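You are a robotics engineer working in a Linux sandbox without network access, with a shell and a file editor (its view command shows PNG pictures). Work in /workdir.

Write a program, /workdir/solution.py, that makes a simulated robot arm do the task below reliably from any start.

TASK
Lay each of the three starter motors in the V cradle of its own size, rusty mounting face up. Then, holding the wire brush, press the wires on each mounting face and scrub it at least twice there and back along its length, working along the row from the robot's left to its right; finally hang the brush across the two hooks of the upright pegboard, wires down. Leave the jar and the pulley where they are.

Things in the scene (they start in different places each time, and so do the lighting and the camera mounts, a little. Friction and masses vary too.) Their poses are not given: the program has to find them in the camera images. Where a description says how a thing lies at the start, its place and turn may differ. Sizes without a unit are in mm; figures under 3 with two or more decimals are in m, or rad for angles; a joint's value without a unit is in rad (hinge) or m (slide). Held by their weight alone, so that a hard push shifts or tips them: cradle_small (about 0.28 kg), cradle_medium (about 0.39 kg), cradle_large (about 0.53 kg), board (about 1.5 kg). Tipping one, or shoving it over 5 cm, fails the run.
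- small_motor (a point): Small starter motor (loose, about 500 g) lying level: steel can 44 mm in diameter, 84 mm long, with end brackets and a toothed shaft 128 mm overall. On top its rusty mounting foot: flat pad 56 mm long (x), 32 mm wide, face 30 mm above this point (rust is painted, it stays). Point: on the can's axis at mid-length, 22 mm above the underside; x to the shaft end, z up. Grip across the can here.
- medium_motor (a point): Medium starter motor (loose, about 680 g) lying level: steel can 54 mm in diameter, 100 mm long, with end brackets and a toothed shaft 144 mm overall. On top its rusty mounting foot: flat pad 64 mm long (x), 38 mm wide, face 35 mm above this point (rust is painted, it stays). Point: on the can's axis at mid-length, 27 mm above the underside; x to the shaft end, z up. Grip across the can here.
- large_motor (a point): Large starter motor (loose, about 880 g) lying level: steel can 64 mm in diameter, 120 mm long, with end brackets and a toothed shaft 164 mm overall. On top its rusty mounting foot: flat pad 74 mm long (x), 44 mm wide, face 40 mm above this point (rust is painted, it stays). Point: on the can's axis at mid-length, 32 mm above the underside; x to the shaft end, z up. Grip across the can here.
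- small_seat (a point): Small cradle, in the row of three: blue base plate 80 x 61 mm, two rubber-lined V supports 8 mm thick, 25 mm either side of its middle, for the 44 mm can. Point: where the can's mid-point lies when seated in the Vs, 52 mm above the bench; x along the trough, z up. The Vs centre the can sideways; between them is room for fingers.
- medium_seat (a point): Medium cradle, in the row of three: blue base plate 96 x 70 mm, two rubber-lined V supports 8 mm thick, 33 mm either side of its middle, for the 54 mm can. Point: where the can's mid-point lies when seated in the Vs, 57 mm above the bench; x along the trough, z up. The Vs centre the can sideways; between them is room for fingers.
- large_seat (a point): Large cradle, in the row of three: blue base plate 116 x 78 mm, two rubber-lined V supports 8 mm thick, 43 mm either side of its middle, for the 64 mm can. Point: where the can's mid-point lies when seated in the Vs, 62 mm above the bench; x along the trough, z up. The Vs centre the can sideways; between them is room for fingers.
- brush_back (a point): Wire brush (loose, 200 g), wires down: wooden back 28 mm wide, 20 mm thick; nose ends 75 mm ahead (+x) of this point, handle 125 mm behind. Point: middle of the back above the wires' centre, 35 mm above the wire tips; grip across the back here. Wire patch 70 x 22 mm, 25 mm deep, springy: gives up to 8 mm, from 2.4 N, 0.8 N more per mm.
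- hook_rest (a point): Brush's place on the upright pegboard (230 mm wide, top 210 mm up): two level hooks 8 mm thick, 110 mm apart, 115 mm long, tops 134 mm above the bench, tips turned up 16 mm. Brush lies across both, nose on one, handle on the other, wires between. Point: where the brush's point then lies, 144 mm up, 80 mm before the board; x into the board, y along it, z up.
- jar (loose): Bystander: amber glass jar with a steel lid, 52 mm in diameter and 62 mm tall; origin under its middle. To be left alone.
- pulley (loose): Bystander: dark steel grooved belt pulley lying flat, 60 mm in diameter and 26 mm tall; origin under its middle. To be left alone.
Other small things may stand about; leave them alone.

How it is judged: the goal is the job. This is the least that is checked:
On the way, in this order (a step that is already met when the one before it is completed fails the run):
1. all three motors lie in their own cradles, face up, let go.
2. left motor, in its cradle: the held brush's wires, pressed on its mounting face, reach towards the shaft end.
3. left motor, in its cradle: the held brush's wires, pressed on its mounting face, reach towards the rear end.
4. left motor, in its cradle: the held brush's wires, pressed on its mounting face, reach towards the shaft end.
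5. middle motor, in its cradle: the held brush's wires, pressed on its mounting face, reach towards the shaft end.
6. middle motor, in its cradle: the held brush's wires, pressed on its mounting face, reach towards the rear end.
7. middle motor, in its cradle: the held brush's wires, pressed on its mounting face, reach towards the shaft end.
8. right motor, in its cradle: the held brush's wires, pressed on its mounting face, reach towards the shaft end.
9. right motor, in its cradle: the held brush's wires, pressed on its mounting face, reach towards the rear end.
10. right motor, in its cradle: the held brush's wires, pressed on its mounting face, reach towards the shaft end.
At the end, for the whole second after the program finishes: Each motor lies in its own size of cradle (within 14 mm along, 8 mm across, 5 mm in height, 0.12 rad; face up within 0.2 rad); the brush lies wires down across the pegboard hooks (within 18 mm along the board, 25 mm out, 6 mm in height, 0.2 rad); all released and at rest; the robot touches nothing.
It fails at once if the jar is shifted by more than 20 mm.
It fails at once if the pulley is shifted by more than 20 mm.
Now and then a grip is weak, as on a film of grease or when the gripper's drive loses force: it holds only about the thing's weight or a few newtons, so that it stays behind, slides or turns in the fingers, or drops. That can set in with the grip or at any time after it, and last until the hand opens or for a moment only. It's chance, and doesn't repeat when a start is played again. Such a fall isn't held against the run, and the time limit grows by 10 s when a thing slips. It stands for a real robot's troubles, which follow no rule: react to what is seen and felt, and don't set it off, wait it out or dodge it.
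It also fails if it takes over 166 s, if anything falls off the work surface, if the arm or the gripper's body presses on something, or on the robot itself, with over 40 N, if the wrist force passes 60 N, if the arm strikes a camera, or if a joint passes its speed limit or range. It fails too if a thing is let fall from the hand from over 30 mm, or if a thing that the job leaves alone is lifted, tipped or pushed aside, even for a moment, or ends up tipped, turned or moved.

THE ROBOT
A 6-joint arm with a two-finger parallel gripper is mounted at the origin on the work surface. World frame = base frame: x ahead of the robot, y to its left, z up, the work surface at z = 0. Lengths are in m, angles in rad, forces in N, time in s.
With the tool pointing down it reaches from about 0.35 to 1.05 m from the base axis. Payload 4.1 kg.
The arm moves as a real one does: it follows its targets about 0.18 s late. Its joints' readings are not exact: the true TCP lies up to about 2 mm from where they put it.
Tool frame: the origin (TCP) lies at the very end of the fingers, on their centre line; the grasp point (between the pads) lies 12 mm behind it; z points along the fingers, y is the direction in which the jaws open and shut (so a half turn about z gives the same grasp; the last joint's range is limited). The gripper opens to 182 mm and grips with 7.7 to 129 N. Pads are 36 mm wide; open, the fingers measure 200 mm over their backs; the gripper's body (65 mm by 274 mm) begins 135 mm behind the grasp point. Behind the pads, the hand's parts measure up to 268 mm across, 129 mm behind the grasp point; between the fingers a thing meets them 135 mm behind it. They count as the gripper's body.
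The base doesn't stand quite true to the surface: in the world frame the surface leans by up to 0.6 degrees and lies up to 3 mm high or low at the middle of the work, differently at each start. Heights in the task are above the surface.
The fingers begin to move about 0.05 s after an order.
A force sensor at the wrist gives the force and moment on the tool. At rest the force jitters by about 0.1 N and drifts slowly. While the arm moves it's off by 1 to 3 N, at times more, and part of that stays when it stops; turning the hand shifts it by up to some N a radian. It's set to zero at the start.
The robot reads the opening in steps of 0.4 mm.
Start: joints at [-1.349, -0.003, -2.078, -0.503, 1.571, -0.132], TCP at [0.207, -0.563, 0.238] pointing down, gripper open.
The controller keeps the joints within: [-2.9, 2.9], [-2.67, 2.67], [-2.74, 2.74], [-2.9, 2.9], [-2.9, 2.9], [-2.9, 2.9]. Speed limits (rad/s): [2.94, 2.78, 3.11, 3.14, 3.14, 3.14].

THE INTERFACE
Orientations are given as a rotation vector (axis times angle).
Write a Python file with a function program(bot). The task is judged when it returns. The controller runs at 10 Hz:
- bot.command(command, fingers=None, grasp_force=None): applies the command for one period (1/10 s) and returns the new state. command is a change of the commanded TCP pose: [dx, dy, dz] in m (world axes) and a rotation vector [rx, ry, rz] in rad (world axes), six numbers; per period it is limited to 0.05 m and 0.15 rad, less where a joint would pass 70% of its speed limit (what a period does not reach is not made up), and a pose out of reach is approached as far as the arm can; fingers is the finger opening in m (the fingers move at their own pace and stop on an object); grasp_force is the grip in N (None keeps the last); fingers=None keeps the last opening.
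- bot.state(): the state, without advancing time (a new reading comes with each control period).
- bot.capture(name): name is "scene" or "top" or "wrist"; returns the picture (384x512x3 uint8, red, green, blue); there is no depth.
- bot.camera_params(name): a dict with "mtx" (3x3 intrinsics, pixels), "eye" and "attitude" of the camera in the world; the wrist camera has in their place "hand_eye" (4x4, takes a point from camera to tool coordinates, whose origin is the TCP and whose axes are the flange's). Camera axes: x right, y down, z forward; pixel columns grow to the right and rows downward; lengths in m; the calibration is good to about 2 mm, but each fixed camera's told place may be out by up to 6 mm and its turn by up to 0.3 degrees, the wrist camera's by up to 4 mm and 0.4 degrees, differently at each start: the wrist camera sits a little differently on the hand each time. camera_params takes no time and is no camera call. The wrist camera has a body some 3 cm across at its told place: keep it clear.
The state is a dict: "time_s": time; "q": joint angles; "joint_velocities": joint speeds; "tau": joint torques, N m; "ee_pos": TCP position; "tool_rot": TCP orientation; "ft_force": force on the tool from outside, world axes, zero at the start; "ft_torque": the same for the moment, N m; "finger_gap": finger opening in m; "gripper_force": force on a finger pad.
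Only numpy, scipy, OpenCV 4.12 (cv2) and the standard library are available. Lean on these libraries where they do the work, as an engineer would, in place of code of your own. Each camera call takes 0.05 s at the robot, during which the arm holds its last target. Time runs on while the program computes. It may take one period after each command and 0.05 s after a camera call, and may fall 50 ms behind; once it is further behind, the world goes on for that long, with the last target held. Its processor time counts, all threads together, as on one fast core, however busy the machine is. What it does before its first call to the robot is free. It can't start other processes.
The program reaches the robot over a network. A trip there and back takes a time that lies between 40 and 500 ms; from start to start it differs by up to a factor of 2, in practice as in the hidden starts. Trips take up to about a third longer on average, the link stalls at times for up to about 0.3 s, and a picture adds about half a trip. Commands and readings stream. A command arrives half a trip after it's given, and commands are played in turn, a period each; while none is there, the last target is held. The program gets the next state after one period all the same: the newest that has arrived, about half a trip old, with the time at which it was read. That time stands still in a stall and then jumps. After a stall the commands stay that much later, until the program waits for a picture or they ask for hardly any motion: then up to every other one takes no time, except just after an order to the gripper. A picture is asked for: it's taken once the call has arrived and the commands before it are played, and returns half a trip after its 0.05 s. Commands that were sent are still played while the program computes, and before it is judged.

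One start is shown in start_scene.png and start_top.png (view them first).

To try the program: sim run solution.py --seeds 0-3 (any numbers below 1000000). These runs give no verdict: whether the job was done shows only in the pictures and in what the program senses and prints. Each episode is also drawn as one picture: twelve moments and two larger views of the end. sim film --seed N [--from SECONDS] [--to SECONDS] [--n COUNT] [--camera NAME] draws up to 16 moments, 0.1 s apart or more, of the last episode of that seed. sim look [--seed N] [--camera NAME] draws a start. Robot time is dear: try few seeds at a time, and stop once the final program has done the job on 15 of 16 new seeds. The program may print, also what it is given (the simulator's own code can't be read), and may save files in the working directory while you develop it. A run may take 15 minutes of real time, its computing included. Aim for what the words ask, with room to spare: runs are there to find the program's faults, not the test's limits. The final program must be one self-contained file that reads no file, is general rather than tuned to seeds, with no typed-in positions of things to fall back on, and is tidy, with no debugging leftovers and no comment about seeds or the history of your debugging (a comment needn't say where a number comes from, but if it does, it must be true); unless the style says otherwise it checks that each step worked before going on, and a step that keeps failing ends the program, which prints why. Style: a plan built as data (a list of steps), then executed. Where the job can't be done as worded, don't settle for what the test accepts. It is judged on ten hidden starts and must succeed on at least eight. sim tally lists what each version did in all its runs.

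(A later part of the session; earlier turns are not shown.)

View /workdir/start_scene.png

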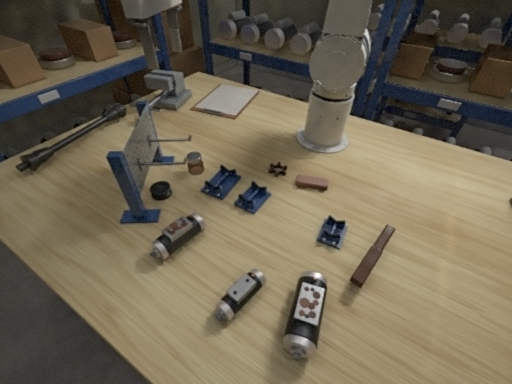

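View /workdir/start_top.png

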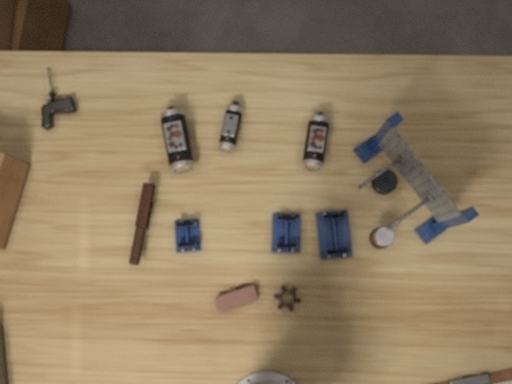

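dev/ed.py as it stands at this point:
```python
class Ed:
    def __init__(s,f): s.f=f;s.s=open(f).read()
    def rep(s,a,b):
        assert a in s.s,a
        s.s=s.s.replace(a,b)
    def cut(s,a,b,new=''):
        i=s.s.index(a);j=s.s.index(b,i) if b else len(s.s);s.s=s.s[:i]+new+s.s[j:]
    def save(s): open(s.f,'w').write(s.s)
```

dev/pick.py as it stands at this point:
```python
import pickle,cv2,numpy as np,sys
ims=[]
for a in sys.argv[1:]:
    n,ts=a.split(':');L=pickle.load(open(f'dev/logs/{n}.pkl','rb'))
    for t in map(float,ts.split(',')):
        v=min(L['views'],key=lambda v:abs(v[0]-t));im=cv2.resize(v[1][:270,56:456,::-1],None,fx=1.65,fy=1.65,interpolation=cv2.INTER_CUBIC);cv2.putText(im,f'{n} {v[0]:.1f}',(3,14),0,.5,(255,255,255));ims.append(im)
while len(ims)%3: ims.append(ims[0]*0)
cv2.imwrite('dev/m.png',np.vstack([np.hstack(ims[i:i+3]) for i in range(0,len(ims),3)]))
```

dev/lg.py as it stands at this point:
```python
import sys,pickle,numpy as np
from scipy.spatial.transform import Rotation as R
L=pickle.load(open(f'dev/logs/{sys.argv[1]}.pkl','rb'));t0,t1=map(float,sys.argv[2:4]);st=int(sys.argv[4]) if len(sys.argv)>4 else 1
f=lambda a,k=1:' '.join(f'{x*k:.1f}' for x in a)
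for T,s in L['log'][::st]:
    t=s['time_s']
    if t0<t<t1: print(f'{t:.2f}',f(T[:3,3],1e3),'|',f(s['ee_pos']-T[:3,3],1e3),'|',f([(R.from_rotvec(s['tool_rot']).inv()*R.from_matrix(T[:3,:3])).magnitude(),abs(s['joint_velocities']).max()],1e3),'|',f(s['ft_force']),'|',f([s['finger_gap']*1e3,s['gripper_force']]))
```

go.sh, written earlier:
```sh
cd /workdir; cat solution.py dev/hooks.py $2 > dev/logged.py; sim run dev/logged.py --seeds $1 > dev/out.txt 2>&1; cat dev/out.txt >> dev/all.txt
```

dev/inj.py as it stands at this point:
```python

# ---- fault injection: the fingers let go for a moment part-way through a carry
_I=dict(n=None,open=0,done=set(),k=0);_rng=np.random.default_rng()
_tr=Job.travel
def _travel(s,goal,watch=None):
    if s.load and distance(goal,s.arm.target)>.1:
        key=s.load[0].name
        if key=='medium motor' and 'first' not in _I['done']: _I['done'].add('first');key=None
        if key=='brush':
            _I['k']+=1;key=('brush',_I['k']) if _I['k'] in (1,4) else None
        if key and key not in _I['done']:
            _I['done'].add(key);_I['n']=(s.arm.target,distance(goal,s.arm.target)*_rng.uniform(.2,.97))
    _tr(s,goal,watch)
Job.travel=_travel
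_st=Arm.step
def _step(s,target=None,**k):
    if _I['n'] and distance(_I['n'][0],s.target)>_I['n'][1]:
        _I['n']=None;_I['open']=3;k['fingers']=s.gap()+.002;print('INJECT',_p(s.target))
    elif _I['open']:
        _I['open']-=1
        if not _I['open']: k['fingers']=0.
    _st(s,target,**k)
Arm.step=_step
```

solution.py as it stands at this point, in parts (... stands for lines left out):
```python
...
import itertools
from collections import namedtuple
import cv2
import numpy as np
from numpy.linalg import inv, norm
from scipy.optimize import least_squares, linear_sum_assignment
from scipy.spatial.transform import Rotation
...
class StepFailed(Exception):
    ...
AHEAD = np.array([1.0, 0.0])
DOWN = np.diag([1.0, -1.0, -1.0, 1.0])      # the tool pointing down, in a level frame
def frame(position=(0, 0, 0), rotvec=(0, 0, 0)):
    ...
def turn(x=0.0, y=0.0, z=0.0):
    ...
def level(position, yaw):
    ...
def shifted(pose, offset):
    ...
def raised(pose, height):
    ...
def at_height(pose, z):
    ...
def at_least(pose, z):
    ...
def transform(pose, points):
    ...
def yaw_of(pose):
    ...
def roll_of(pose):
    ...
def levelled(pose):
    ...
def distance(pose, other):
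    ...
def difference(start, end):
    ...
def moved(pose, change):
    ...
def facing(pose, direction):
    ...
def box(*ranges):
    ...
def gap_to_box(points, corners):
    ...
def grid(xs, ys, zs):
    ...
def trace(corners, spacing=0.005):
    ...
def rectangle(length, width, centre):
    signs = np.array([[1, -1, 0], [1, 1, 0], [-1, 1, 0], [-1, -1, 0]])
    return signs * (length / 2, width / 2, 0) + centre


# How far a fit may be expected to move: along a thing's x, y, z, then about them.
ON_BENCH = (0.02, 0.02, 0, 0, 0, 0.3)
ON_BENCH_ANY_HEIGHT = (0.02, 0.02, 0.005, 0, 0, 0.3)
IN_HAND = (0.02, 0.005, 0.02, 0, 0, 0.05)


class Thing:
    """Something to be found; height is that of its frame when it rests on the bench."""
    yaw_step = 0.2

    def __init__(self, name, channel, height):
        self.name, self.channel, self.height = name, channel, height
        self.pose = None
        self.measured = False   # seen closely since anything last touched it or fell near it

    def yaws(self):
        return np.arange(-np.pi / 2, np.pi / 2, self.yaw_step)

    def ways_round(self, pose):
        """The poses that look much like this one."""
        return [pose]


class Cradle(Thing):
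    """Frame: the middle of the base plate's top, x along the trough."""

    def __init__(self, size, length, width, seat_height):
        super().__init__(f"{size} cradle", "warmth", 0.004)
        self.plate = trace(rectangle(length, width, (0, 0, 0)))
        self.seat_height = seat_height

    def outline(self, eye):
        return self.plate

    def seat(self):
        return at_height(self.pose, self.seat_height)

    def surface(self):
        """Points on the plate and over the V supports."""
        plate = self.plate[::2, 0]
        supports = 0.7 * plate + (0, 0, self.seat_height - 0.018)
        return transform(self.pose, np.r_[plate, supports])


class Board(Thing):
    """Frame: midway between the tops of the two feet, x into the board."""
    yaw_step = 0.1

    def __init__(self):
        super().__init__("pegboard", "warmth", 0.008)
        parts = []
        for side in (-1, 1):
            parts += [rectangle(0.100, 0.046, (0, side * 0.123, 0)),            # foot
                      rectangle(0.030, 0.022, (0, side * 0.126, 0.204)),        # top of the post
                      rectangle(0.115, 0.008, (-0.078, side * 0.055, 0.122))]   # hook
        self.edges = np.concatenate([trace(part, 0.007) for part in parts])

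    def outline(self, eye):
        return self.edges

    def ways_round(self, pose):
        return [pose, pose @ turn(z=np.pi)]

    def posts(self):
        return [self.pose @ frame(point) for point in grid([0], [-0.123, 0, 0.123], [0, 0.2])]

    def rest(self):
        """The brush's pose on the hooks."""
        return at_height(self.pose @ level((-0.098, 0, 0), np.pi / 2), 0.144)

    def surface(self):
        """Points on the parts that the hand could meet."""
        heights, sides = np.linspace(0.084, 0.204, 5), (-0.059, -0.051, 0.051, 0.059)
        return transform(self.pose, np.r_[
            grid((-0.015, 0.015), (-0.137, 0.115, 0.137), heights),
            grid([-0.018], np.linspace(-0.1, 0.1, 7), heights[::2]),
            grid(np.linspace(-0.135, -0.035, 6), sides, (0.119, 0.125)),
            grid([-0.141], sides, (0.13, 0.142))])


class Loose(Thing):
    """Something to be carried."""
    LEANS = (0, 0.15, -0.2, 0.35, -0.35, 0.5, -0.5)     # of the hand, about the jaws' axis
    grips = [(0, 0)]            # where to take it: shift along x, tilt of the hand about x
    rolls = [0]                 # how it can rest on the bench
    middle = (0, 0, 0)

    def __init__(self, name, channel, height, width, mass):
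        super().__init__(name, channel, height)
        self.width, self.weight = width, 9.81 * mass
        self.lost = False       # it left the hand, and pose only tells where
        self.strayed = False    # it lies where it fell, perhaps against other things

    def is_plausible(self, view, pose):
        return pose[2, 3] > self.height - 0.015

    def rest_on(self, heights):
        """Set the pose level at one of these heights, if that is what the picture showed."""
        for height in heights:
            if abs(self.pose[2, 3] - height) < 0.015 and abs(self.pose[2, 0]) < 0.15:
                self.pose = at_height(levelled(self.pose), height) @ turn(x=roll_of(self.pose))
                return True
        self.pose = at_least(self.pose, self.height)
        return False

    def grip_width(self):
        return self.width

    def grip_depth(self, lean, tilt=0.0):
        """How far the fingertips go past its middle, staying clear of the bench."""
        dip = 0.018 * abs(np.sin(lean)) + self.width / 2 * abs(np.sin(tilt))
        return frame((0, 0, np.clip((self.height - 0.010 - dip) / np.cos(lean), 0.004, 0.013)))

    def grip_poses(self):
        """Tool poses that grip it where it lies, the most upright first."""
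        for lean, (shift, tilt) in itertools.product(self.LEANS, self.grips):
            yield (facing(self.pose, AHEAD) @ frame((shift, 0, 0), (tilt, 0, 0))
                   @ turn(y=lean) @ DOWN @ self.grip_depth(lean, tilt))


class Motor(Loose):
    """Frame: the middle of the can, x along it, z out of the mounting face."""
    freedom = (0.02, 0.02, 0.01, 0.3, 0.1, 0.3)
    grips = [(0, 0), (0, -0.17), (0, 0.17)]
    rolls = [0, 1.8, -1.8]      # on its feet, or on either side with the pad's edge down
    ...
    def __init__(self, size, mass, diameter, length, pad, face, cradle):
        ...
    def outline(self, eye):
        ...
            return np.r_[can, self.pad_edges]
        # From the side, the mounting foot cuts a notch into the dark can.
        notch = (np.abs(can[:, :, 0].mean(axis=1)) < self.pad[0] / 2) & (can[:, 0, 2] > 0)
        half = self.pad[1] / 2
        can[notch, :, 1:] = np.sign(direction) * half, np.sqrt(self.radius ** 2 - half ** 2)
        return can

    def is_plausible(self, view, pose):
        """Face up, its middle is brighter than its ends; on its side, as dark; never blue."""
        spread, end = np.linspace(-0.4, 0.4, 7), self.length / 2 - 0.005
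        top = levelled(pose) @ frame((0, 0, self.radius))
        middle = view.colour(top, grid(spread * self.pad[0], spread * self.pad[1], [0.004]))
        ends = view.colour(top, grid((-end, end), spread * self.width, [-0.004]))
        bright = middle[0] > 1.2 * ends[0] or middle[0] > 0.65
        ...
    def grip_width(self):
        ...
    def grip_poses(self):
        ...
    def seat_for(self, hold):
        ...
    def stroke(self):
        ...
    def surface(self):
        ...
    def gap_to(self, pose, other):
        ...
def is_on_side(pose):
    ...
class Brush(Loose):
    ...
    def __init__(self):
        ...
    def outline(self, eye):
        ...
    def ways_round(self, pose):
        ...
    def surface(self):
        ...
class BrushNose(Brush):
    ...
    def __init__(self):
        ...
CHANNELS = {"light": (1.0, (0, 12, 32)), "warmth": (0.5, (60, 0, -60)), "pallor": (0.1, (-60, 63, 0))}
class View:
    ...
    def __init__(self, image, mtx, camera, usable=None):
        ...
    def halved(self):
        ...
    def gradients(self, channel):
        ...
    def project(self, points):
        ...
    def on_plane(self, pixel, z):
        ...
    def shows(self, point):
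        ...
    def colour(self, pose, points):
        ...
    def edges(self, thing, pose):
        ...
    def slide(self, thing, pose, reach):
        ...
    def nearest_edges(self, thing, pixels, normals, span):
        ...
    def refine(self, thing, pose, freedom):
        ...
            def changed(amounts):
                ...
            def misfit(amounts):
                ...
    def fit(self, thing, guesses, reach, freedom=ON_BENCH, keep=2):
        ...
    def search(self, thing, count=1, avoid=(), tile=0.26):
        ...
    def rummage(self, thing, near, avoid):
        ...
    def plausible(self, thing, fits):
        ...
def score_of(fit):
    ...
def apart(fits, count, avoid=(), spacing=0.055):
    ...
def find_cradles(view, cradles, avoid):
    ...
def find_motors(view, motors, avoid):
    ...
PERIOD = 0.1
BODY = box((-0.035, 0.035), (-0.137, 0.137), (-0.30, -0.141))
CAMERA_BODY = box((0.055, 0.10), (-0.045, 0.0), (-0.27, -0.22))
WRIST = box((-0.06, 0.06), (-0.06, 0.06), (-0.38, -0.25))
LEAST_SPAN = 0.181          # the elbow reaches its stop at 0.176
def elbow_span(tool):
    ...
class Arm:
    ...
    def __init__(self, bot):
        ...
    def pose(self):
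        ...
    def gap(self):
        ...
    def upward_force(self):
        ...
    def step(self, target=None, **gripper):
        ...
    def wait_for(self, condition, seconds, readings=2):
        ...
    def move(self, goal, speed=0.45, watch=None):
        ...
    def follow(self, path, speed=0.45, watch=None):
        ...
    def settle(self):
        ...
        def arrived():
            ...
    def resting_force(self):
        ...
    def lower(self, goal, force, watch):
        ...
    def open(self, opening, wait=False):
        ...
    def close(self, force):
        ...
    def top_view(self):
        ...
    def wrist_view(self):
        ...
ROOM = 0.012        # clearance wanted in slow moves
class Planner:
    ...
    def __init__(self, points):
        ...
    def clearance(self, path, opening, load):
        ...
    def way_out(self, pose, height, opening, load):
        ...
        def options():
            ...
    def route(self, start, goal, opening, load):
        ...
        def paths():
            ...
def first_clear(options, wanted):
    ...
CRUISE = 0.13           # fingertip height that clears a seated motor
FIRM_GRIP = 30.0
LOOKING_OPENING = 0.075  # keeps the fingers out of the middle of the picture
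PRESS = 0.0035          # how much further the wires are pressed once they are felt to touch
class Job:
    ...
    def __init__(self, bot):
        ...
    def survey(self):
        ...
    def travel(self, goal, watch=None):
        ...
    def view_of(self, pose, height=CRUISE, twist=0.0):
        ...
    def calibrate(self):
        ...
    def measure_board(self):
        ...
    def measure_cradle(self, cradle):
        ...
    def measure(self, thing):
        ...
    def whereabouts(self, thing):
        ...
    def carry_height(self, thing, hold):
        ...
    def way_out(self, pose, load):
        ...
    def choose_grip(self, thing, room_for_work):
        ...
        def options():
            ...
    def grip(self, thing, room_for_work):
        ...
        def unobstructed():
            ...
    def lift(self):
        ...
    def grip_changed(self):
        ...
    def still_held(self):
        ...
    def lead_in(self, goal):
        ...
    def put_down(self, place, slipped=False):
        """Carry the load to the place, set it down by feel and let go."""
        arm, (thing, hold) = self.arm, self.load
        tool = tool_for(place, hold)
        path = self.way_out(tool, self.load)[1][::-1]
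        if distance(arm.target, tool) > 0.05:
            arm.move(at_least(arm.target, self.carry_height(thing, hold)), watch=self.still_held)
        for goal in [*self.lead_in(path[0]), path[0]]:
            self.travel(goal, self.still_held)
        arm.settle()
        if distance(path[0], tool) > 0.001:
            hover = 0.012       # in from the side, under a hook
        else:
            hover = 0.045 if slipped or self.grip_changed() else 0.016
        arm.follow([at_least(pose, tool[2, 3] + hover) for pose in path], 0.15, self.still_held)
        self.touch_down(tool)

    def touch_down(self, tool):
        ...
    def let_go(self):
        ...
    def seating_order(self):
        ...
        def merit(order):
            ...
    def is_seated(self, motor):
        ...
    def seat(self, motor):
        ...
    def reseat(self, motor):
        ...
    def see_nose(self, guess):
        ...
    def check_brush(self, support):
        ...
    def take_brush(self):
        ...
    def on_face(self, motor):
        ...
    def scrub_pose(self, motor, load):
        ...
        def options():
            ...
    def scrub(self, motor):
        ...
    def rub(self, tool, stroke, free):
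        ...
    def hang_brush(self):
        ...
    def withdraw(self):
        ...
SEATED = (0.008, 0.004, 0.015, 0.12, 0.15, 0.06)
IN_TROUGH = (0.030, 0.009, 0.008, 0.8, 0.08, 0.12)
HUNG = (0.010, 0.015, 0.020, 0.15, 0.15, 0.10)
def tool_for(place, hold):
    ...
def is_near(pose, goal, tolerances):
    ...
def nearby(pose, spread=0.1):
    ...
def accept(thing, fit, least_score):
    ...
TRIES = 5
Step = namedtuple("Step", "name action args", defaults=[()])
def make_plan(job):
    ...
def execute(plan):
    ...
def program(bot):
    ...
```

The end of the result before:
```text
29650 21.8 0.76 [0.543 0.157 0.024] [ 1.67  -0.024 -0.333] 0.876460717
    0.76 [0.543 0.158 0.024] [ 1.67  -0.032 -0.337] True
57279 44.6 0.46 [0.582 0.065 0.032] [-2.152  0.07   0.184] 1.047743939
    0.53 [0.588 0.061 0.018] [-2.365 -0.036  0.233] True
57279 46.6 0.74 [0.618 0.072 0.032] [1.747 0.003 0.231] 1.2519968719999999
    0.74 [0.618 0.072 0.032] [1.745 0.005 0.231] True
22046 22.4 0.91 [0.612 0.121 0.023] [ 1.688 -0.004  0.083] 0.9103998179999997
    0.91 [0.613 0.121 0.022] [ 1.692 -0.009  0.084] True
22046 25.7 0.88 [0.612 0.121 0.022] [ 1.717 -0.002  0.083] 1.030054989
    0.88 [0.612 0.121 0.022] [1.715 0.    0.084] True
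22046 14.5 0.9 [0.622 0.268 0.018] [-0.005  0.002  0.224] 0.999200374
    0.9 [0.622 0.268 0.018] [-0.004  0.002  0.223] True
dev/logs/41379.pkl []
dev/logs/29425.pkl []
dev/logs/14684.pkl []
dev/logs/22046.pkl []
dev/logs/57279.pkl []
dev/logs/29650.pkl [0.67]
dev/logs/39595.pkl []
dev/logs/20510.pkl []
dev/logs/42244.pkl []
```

```bash
cd /workdir/dev; python3 - <<'E'
from ed import Ed
e=Ed('../solution.py')
e.rep("[0, 1.8, -1.8]      #","[0, 1.72, -1.72]    #")
e.rep('''    def is_plausible(self, view, pose):
        """Face up''','''    def ways_round(self, pose):
        return [pose, pose @ turn(x=-2 * roll_of(pose))] if is_on_side(pose) else [pose]

    def is_plausible(self, view, pose):
        """Face up''')
e.rep('''0.15, self.still_held)
        self.touch_down(tool)''','''0.15, self.still_held)
        thing.strayed = False
        self.touch_down(tool)''')
e.save()
e=Ed('inj.py')
e.cut("        key=s.load[0].name","        if key and key","        key='motor' if 'motor' in s.load[0].name else None\n")
e.rep("uniform(.2,.97)","uniform(.6,.9)")
e.s+='''
_rb=Job.rub
def _rub(s,*a):
    if 'rub' not in _I['done']: _I['done'].add('rub');_I['n']=(s.arm.target,.005)
    return _rb(s,*a)
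Job.rub=_rub
'''
e.save()
E
bash go.sh 4-6 dev/inj.py; python3 - <<'E'
import re
last=None
for l in open('/workdir/dev/out.txt'):
    m=re.search(r'\.fit \w+ \D+ ([\d.]+) ',l)
    if (m and (float(m[1])<.6 or 'Cradle' in l)) or re.search('near True|: done|lower True|rub 6',l): continue
    print(l,end='')
E
```

```text
seed 4: ran (64.13 s, 3.5 s of it while the program computed)
  peaks (forces smoothed over 0.04 s; joint_speed as a share of its limit): {'wrist_N': 44.73, 'joint_speed': 0.46}
  printed:
     LOG dev/logs/22046.pkl
    10.2   .cal [ 0.2 -0.3 -0. ]
    15.2   .fit Motor small motor 0.88 [621.9 268.1  17.2] rpy [-0.1  0.  22.4]
    20.8 INJECT [630.4 131.6 110.3] rpy [314.1  -0.2  -5.5]
    21.9 seat the small motor: try 1 failed: the small motor slipped out of the hand
    23.4   .fit Motor small motor 0.65 [628.4  95.7  20.7] rpy [50.9 -2.  33.2]
    23.4   .fit Motor small motor 0.93 [628.3  95.7  21.2] rpy [154.5  -0.5  33.9]
    23.4   .fit Motor small motor 0.76 [628.1  95.8  20.2] rpy [-223.1    0.5   34.2]
    25.6   .fit Motor small motor 0.85 [627.2  95.7  21.1] rpy [155.6   1.5  33.9]
    27.6   .hold 0.006 [635.6 102.   19.5] rpy [ 314.2   90.  -123.2]
    33.6 seat the small motor: try 2 failed: the fingers met something on the way to the small motor
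    36.7   .fit Motor small motor 0.87 [627.7  95.6  21.2] rpy [157.8   0.3  33.5]
    36.8   .hold 0.006 [636.1 101.9  19.5] rpy [ 314.2   90.  -123.6]
    43.6 seat the small motor: try 3 failed: the fingers met something on the way to the small motor
    46.7   .fit Motor small motor 0.85 [627.8  95.4  21.1] rpy [159.2   1.   33.5]
    46.8   .hold 0.006 [636.2 101.6  19.5] rpy [ 314.2   90.  -123.6]
    53.2 seat the small motor: try 4 failed: the fingers met something on the way to the small motor
    56.1   .fit Motor small motor 0.86 [627.8  95.2  21.4] rpy [160.2   0.1  33.6]
    56.2   .hold 0.006 [636.2 101.4  19.5] rpy [-314.2   90.  -123.5]
    62.7 seat the small motor: try 5 failed: the fingers met something on the way to the small motor
    62.7 Stopped: could not seat the small motor in 5 tries.
seed 5: ran (47.52 s, 4.08 s of it while the program computed)
  peaks (forces smoothed over 0.04 s; joint_speed as a share of its limit): {'wrist_N': 21.26, 'joint_speed': 0.46}
  printed:
     LOG dev/logs/39324.pkl
    10.8   .cal [-2.1 -1.9  0. ]
    17.0   .fit Motor small motor 0.83 [688.   57.2  16.2] rpy [ 0.7  1.2 -7.3]
    23.1 seat the small motor: try 1 failed: the small motor did not come up with the hand
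    24.4   .fit Motor small motor 0.85 [688.2  56.2  16.2] rpy [ 0.4 -0.  -8.1]
    30.6 seat the small motor: try 2 failed: the small motor did not come up with the hand
    31.8   .fit Motor small motor 0.84 [688.6  55.2  16.2] rpy [ 0.4  0.5 -9.1]
    37.2 INJECT [634.  -67.4 109.9] rpy [-314.    -0.2   -6.8]
    38.5 seat the small motor: try 3 failed: the small motor slipped out of the hand
    40.1   .fit Motor small motor 0.7 [ 618.3 -194.4   13.7] rpy [ 47.   -3.6 -89. ]
    40.1   .fit Motor small motor 0.9 [ 618.2 -194.5   14.5] rpy [168.7  -4.3 -88.6]
    40.1   .fit Motor small motor 0.85 [ 619.6 -193.3   14.5] rpy [-202.9   -3.8  -88.5]
    42.5   .fit Motor small motor 0.82 [ 617.6 -193.8   18.3] rpy [166.7  -0.5 -88.5]
    44.3 seat the small motor: try 4 failed: there is no room to handle the small motor
    46.0   .fit Motor small motor 0.82 [ 618.2 -193.5   18.8] rpy [167.5   0.9 -88.2]
    46.1 seat the small motor: try 5 failed: there is no room to handle the small motor
    46.1 Stopped: could not seat the small motor in 5 tries.
seed 6: ran (70.38 s, 3.62 s of it while the program computed)
  peaks (forces smoothed over 0.04 s; joint_speed as a share of its limit): {'wrist_N': 32.35, 'joint_speed': 0.45}
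  printed:
     LOG dev/logs/97689.pkl
    10.5   .cal [ 1.5 -1.7  0. ]
    16.9   .fit Motor small motor 0.88 [ 678.3 -140.3   21.8] rpy [ -0.   -0.  -15.7]
    23.2 INJECT [ 496.5 -184.2  111.5] rpy [-314.1   -0.3   -4.2]
    24.5 seat the small motor: try 1 failed: the small motor slipped out of the hand
    26.2   .fit Motor small motor 0.66 [ 523.9 -170.6   23.5] rpy [-47.5  15.   27.8]
    26.2   .fit Motor small motor 0.72 [ 527.4 -175.3   18.3] rpy [164.9   5.8  27.8]
    26.2   .fit Motor small motor 0.89 [ 524.7 -170.7   19.3] rpy [-160.8   13.4   28. ]
    28.2   .fit Motor small motor 0.88 [ 522.8 -170.7   27.2] rpy [-159.    16.3   27.8]
    29.7   .hold 0.006 [ 533.3 -170.9   24.7] rpy [314.2  90.  184.9]
    37.4 seat the small motor: try 2 failed: the fingers met something on the way to the small motor
    40.4   .fit Motor small motor 0.9 [ 523.9 -172.8   27.7] rpy [-159.5   16.2   30.8]
    40.5   .hold 0.006 [ 534.4 -172.8   25.2] rpy [314.2  90.  187.8]
    47.9 seat the small motor: try 3 failed: the fingers met something on the way to the small motor
    50.8   .fit Motor small motor 0.87 [ 524.5 -174.1   29.3] rpy [-159.    17.2   33.4]
    50.9   .hold 0.006 [ 535.  -173.8   26.8] rpy [-314.2   90.   190.4]
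    58.4 seat the small motor: try 4 failed: the fingers met something on the way to the small motor
    61.4   .fit Motor small motor 0.87 [ 525.4 -175.3   28.1] rpy [-159.5   16.5   35.7]
    61.5   .hold 0.006 [ 535.9 -174.7   25.6] rpy [314.2  90.  192.8]
    68.8 seat the small motor: try 5 failed: the fingers met something on the way to the small motor
    68.8 Stopped: could not seat the small motor in 5 tries.
seed 4 drawn, picture: /workdir/pics/film_20_4.png
seed 5 drawn, picture: /workdir/pics/film_20_5.png
seed 6 drawn, picture: /workdir/pics/film_20_6.png
3 run
```

```bash
cd /workdir; python3 dev/pick.py 22046:23.4,25.6 39324:40.1,42.5 97689:26.2,28.2; cp dev/logs/{22046,39324,97689}.pkl dev/keep/; python3 dev/lg.py 39324 18.3 21.8;echo; python3 dev/lg.py 39324 25.6 29.2 ; python3 dev/lg.py 22046 32 33.2;python3 dev/lg.py 97689 35.8 37
```

View /workdir/dev/m.png

```text
18.40 688.0 57.3 126.6 | -0.0 -0.7 4.3 | 1.8 3.6 | -0.6 -0.8 0.1 | 56.9 0.0
18.50 688.0 57.3 117.5 | 0.0 -0.6 13.4 | 1.7 11.6 | -0.2 -0.9 0.8 | 56.9 0.0
18.60 688.0 57.3 104.1 | -0.5 -0.6 24.2 | 1.8 77.9 | -1.0 -0.6 -0.6 | 56.9 0.0
18.70 688.0 57.3 87.8 | 3.3 -0.7 36.7 | 5.6 261.1 | 0.2 -0.2 1.0 | 56.9 0.0
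18.80 688.0 57.3 70.0 | 5.3 -0.7 44.2 | 9.5 327.4 | 0.3 -0.6 1.5 | 56.9 0.0
18.90 688.0 57.3 52.2 | 3.7 -0.7 45.2 | 5.6 371.5 | -1.0 -0.6 0.2 | 56.9 0.0
19.00 688.0 57.3 35.9 | 3.2 -0.6 44.1 | 4.2 402.7 | -0.3 -0.3 -0.3 | 56.9 0.0
19.10 688.0 57.3 22.5 | 3.1 -0.6 39.9 | 3.5 391.8 | -0.2 -0.8 -0.5 | 56.9 0.0
19.20 688.0 57.3 13.4 | 2.7 -0.6 32.0 | 2.3 351.3 | 0.0 -0.6 -0.2 | 56.9 0.0
19.30 688.0 57.3 10.0 | 2.2 -0.6 20.4 | 1.1 289.4 | 0.2 -0.9 -0.6 | 56.9 0.0
19.40 688.0 57.3 10.0 | 1.4 -0.6 9.1 | 0.4 186.9 | -0.6 -0.9 -0.2 | 56.9 0.0
19.50 688.0 57.3 10.0 | 0.4 -0.5 2.8 | 0.8 86.1 | -0.4 -0.9 -1.2 | 56.9 0.0
19.60 688.0 57.3 10.0 | 0.4 -0.5 1.4 | 0.7 35.5 | -0.1 -0.8 -0.1 | 56.9 0.0
19.70 688.0 57.3 10.0 | 0.8 -0.6 1.7 | 2.5 12.8 | -0.0 -0.7 0.3 | 56.9 0.0
19.80 688.0 57.3 10.0 | 0.8 -0.6 1.7 | 2.8 4.9 | 0.3 -0.6 0.6 | 56.9 0.0
19.90 688.0 57.3 10.0 | 0.6 -0.6 1.6 | 2.7 2.6 | -0.2 -0.8 0.2 | 46.7 0.0
20.00 688.0 57.3 10.0 | 0.6 -0.3 1.6 | 2.8 3.3 | 0.0 -0.7 0.9 | 43.8 30.0
20.10 688.0 57.3 10.0 | 0.6 -0.3 1.6 | 2.8 3.8 | 0.2 -0.7 0.8 | 43.8 30.0
20.20 688.0 57.3 12.6 | 0.5 -0.3 -1.3 | 2.4 9.5 | -0.1 -0.6 1.7 | 43.8 14.7
20.30 688.0 57.3 17.4 | 0.3 -0.3 -6.4 | 2.0 2.8 | -0.1 -0.6 1.0 | 43.8 14.5
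20.40 688.0 57.3 20.0 | 0.3 -0.3 -9.0 | 2.0 8.1 | 0.8 -0.5 -0.8 | 43.8 14.5
20.50 688.0 57.3 20.0 | -0.4 -0.3 -7.4 | 0.4 103.4 | 0.2 -0.3 -1.8 | 43.8 14.5
20.59 688.0 57.3 20.0 | -0.5 -0.3 -3.8 | 0.3 78.5 | -0.2 -0.8 -1.1 | 43.8 14.5
20.69 688.0 57.3 20.0 | -0.0 -0.3 -0.7 | 1.8 37.7 | -0.4 -1.9 -1.2 | 43.8 14.5
20.80 688.0 57.3 20.0 | -0.1 -0.3 0.2 | 1.8 14.8 | -0.2 -1.6 -0.5 | 43.8 14.5
20.90 688.0 57.3 20.0 | -0.2 -0.3 0.3 | 1.4 4.1 | 0.7 -1.1 0.1 | 43.8 14.5
21.00 688.0 57.3 20.0 | -0.3 -0.3 0.3 | 1.1 7.9 | 0.7 -1.0 0.4 | 43.8 14.5
21.10 688.0 57.3 20.0 | -0.4 -0.3 0.3 | 0.9 4.0 | 0.8 -0.9 0.2 | 43.8 10.9
21.20 688.0 57.3 20.0 | -0.5 -0.3 0.3 | 0.7 4.3 | 1.0 -1.2 -0.1 | 43.8 10.9
21.30 688.0 57.3 20.0 | -0.5 -0.3 0.3 | 0.6 3.3 | 0.9 -1.0 -0.1 | 43.8 10.9
21.40 688.0 57.3 20.0 | -0.5 -0.3 0.3 | 0.6 2.8 | 0.8 -0.9 -0.3 | 43.8 10.9
21.50 688.0 57.3 18.0 | -0.5 -0.3 2.3 | 0.5 3.5 | 0.8 -0.9 -0.3 | 43.8 10.9
21.60 688.0 57.3 16.5 | -0.5 -0.3 3.8 | 0.5 5.7 | 0.6 -1.0 -0.1 | 43.8 10.9
21.70 688.0 57.3 15.4 | -0.5 -0.3 4.9 | 0.5 1.6 | 0.8 -1.1 -0.4 | 43.8 10.9

25.67 688.2 56.2 130.0 | -0.1 -2.2 1.3 | 4.8 33.1 | -0.1 -1.2 0.2 | 56.9 0.0
25.77 688.2 56.2 130.0 | -0.0 -1.1 1.1 | 2.8 5.5 | -0.2 -0.8 0.1 | 56.9 0.0
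25.87 688.2 56.2 126.6 | 0.0 -0.8 4.2 | 2.2 3.9 | -0.4 -0.9 0.1 | 56.9 0.0
25.97 688.2 56.2 117.5 | -0.1 -0.7 12.9 | 1.5 20.3 | -0.2 -0.9 0.5 | 56.9 0.0
26.07 688.2 56.2 104.1 | -0.6 -0.6 23.7 | 2.4 73.6 | -1.8 -0.9 -0.2 | 56.9 0.0
26.17 688.2 56.2 87.8 | 3.2 -0.6 36.3 | 5.1 261.6 | -0.8 -0.6 1.4 | 56.9 0.0
26.27 688.2 56.2 70.0 | 5.3 -0.7 44.0 | 9.3 321.6 | 0.0 -0.5 1.4 | 56.9 0.0
26.37 688.2 56.2 52.2 | 3.7 -0.6 45.2 | 5.6 368.0 | -0.1 -0.2 -0.1 | 56.9 0.0
26.47 688.2 56.2 35.9 | 3.2 -0.6 44.1 | 4.2 396.6 | -0.1 -0.7 -0.9 | 56.9 0.0
26.57 688.2 56.2 22.5 | 3.1 -0.6 39.8 | 3.4 389.5 | 0.2 -0.5 -0.1 | 56.9 0.0
26.67 688.2 56.2 13.4 | 2.7 -0.6 31.9 | 2.3 351.8 | -0.0 -0.1 0.4 | 56.9 0.0
26.77 688.2 56.2 10.0 | 2.2 -0.6 20.4 | 1.1 287.7 | 0.1 -0.6 -0.9 | 56.9 0.0
26.86 688.2 56.2 10.0 | 1.5 -0.5 9.8 | 0.5 197.8 | 0.3 -0.6 -1.1 | 56.9 0.0
26.97 688.2 56.2 10.0 | 0.3 -0.5 2.8 | 0.9 86.0 | -0.5 -0.9 -1.0 | 56.9 0.0
27.07 688.2 56.2 10.0 | 0.4 -0.5 1.4 | 0.8 36.4 | 0.0 -1.2 -0.5 | 56.9 0.0
27.17 688.2 56.2 10.0 | 0.8 -0.5 1.7 | 2.5 13.1 | -0.1 -0.8 0.1 | 56.9 0.0
27.27 688.2 56.2 10.0 | 0.8 -0.5 1.7 | 2.8 3.2 | -0.3 -0.6 -0.0 | 56.9 0.0
27.37 688.2 56.2 10.0 | 0.6 -0.5 1.6 | 2.7 2.0 | -0.3 -0.8 -0.1 | 46.7 0.0
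27.47 688.2 56.2 10.0 | 0.6 -0.2 1.6 | 2.7 3.9 | -0.7 -0.8 1.8 | 43.8 30.0
27.57 688.2 56.2 10.0 | 0.6 -0.2 1.6 | 2.7 3.5 | -0.1 -0.6 1.9 | 43.8 30.0
27.67 688.2 56.2 12.6 | 0.5 -0.2 -1.2 | 2.4 6.7 | -0.3 -0.5 1.2 | 43.8 11.0
27.77 688.2 56.2 17.4 | 0.2 -0.2 -6.4 | 1.8 4.8 | 0.2 -0.3 0.5 | 43.8 10.7
27.87 688.2 56.2 20.0 | 0.2 -0.2 -9.0 | 1.8 5.9 | 0.7 -0.2 -0.6 | 43.8 10.6
27.97 688.2 56.2 20.0 | -0.3 -0.2 -7.4 | 0.5 99.1 | 0.3 0.0 -0.9 | 43.8 10.6
28.07 688.2 56.2 20.0 | -0.4 -0.2 -3.5 | 0.6 75.4 | -1.0 -0.7 -0.5 | 43.8 10.6
28.17 688.2 56.2 20.0 | -0.1 -0.2 -0.6 | 1.9 33.2 | -0.6 -1.2 -0.9 | 43.8 10.6
28.27 688.2 56.2 20.0 | -0.2 -0.2 0.1 | 1.7 11.7 | 0.2 -1.0 -0.7 | 43.8 10.6
28.37 688.2 56.2 20.0 | -0.3 -0.2 0.2 | 1.3 9.7 | 0.7 -1.1 0.1 | 43.8 10.6
28.47 688.2 56.2 20.0 | -0.4 -0.2 0.2 | 1.0 4.7 | 0.6 -1.0 0.1 | 43.8 10.6
28.56 688.2 56.2 20.0 | -0.5 -0.2 0.2 | 0.8 3.3 | 0.7 -0.8 0.1 | 43.8 10.9
28.67 688.2 56.2 20.0 | -0.6 -0.2 0.2 | 0.6 2.4 | 0.5 -0.6 -0.2 | 43.8 10.9
28.77 688.2 56.2 20.0 | -0.6 -0.2 0.2 | 0.6 5.0 | 0.5 -0.9 -0.4 | 43.8 10.9
28.87 688.2 56.2 20.0 | -0.6 -0.2 0.2 | 0.5 2.6 | 0.6 -0.8 -0.4 | 43.8 10.9
28.97 688.2 56.2 18.0 | -0.6 -0.2 2.2 | 0.5 3.2 | 0.6 -0.7 -0.7 | 43.8 10.9
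29.07 688.2 56.2 16.5 | -0.6 -0.2 3.7 | 0.5 0.3 | 0.7 -0.8 -0.8 | 43.8 10.9
29.17 688.2 56.2 15.4 | -0.6 -0.2 4.8 | 0.5 2.2 | 0.5 -0.8 -0.7 | 43.8 10.9
32.08 635.6 102.0 61.7 | 0.1 -0.5 7.0 | 1.4 42.0 | 0.0 -0.4 -0.2 | 146.0 0.0
32.19 635.6 102.0 59.3 | 0.1 -0.5 7.1 | 1.4 43.2 | 0.2 -0.2 -0.5 | 146.0 0.0
32.29 635.6 102.0 56.9 | 0.1 -0.5 7.3 | 1.4 44.9 | 0.2 -0.1 -0.5 | 146.0 0.0
32.38 635.6 102.0 54.5 | 0.1 -0.5 7.7 | 1.4 42.8 | 0.1 -0.2 -0.5 | 146.0 0.0
32.49 635.6 102.0 52.0 | 0.1 -0.5 7.6 | 1.4 49.6 | 0.0 -0.4 -0.6 | 146.0 0.0
32.59 635.6 102.0 49.5 | 0.1 -0.5 7.7 | 1.4 48.9 | 0.0 -0.1 -0.3 | 146.0 0.0
32.68 635.6 102.0 47.0 | 0.1 -0.5 7.9 | 1.4 49.2 | 0.4 -0.2 -0.3 | 146.0 0.0
32.79 635.6 102.0 44.5 | 0.1 -0.5 7.7 | 1.4 51.0 | -0.0 0.1 0.1 | 146.0 0.0
32.88 635.6 102.0 42.1 | 0.8 -0.1 8.5 | 1.9 45.6 | -5.3 -0.6 12.1 | 146.0 5.0
32.99 636.4 101.8 55.6 | 1.9 0.5 -6.0 | 5.2 58.5 | -7.6 -1.0 25.1 | 146.0 10.2
33.08 636.4 101.8 61.1 | 3.4 0.9 -12.2 | 9.4 31.1 | -9.4 -1.3 34.8 | 146.0 14.1
33.19 636.4 101.8 74.9 | 3.5 0.9 -25.5 | 9.6 47.6 | -4.6 -1.8 18.3 | 146.0 7.3
35.84 533.3 -170.9 47.2 | 0.1 -0.5 8.9 | 1.4 86.1 | -1.0 -1.9 0.9 | 146.0 0.0
35.94 533.3 -170.9 44.8 | 0.1 -0.5 8.9 | 1.4 85.3 | -0.9 -1.7 0.5 | 146.0 0.0
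36.04 533.3 -170.9 42.5 | 0.1 -0.5 8.7 | 1.4 86.1 | -1.3 -1.8 0.8 | 146.0 0.0
36.14 533.3 -170.9 40.2 | 0.1 -0.5 8.5 | 1.4 85.1 | -1.1 -1.7 0.9 | 146.0 0.0
36.24 533.3 -170.9 38.0 | 0.1 -0.5 8.3 | 1.4 79.5 | -0.9 -1.8 1.1 | 146.0 0.0
36.34 533.3 -170.9 36.0 | 0.1 -0.5 8.0 | 1.4 80.6 | -0.8 -1.9 0.4 | 146.0 0.0
36.44 533.3 -170.9 34.0 | 0.1 -0.5 7.7 | 1.4 75.4 | -1.1 -1.7 1.1 | 146.0 0.0
36.54 533.3 -170.9 32.2 | 0.1 -0.5 7.3 | 1.4 69.9 | -1.0 -1.8 0.7 | 146.0 0.0
36.63 533.3 -170.9 30.6 | 0.1 -0.6 7.2 | 0.9 65.6 | -0.6 -0.2 4.8 | 146.0 2.3
36.74 533.3 -170.9 29.1 | 0.2 -1.4 8.2 | 3.5 61.2 | -1.5 4.4 14.8 | 146.0 7.0
36.84 533.5 -172.3 42.3 | 0.1 -0.8 -5.2 | 4.1 53.9 | -2.1 6.8 22.8 | 146.0 11.0
36.93 533.5 -172.3 48.8 | 0.2 -1.4 -11.9 | 7.7 50.9 | -2.9 9.4 29.8 | 146.0 14.5
```

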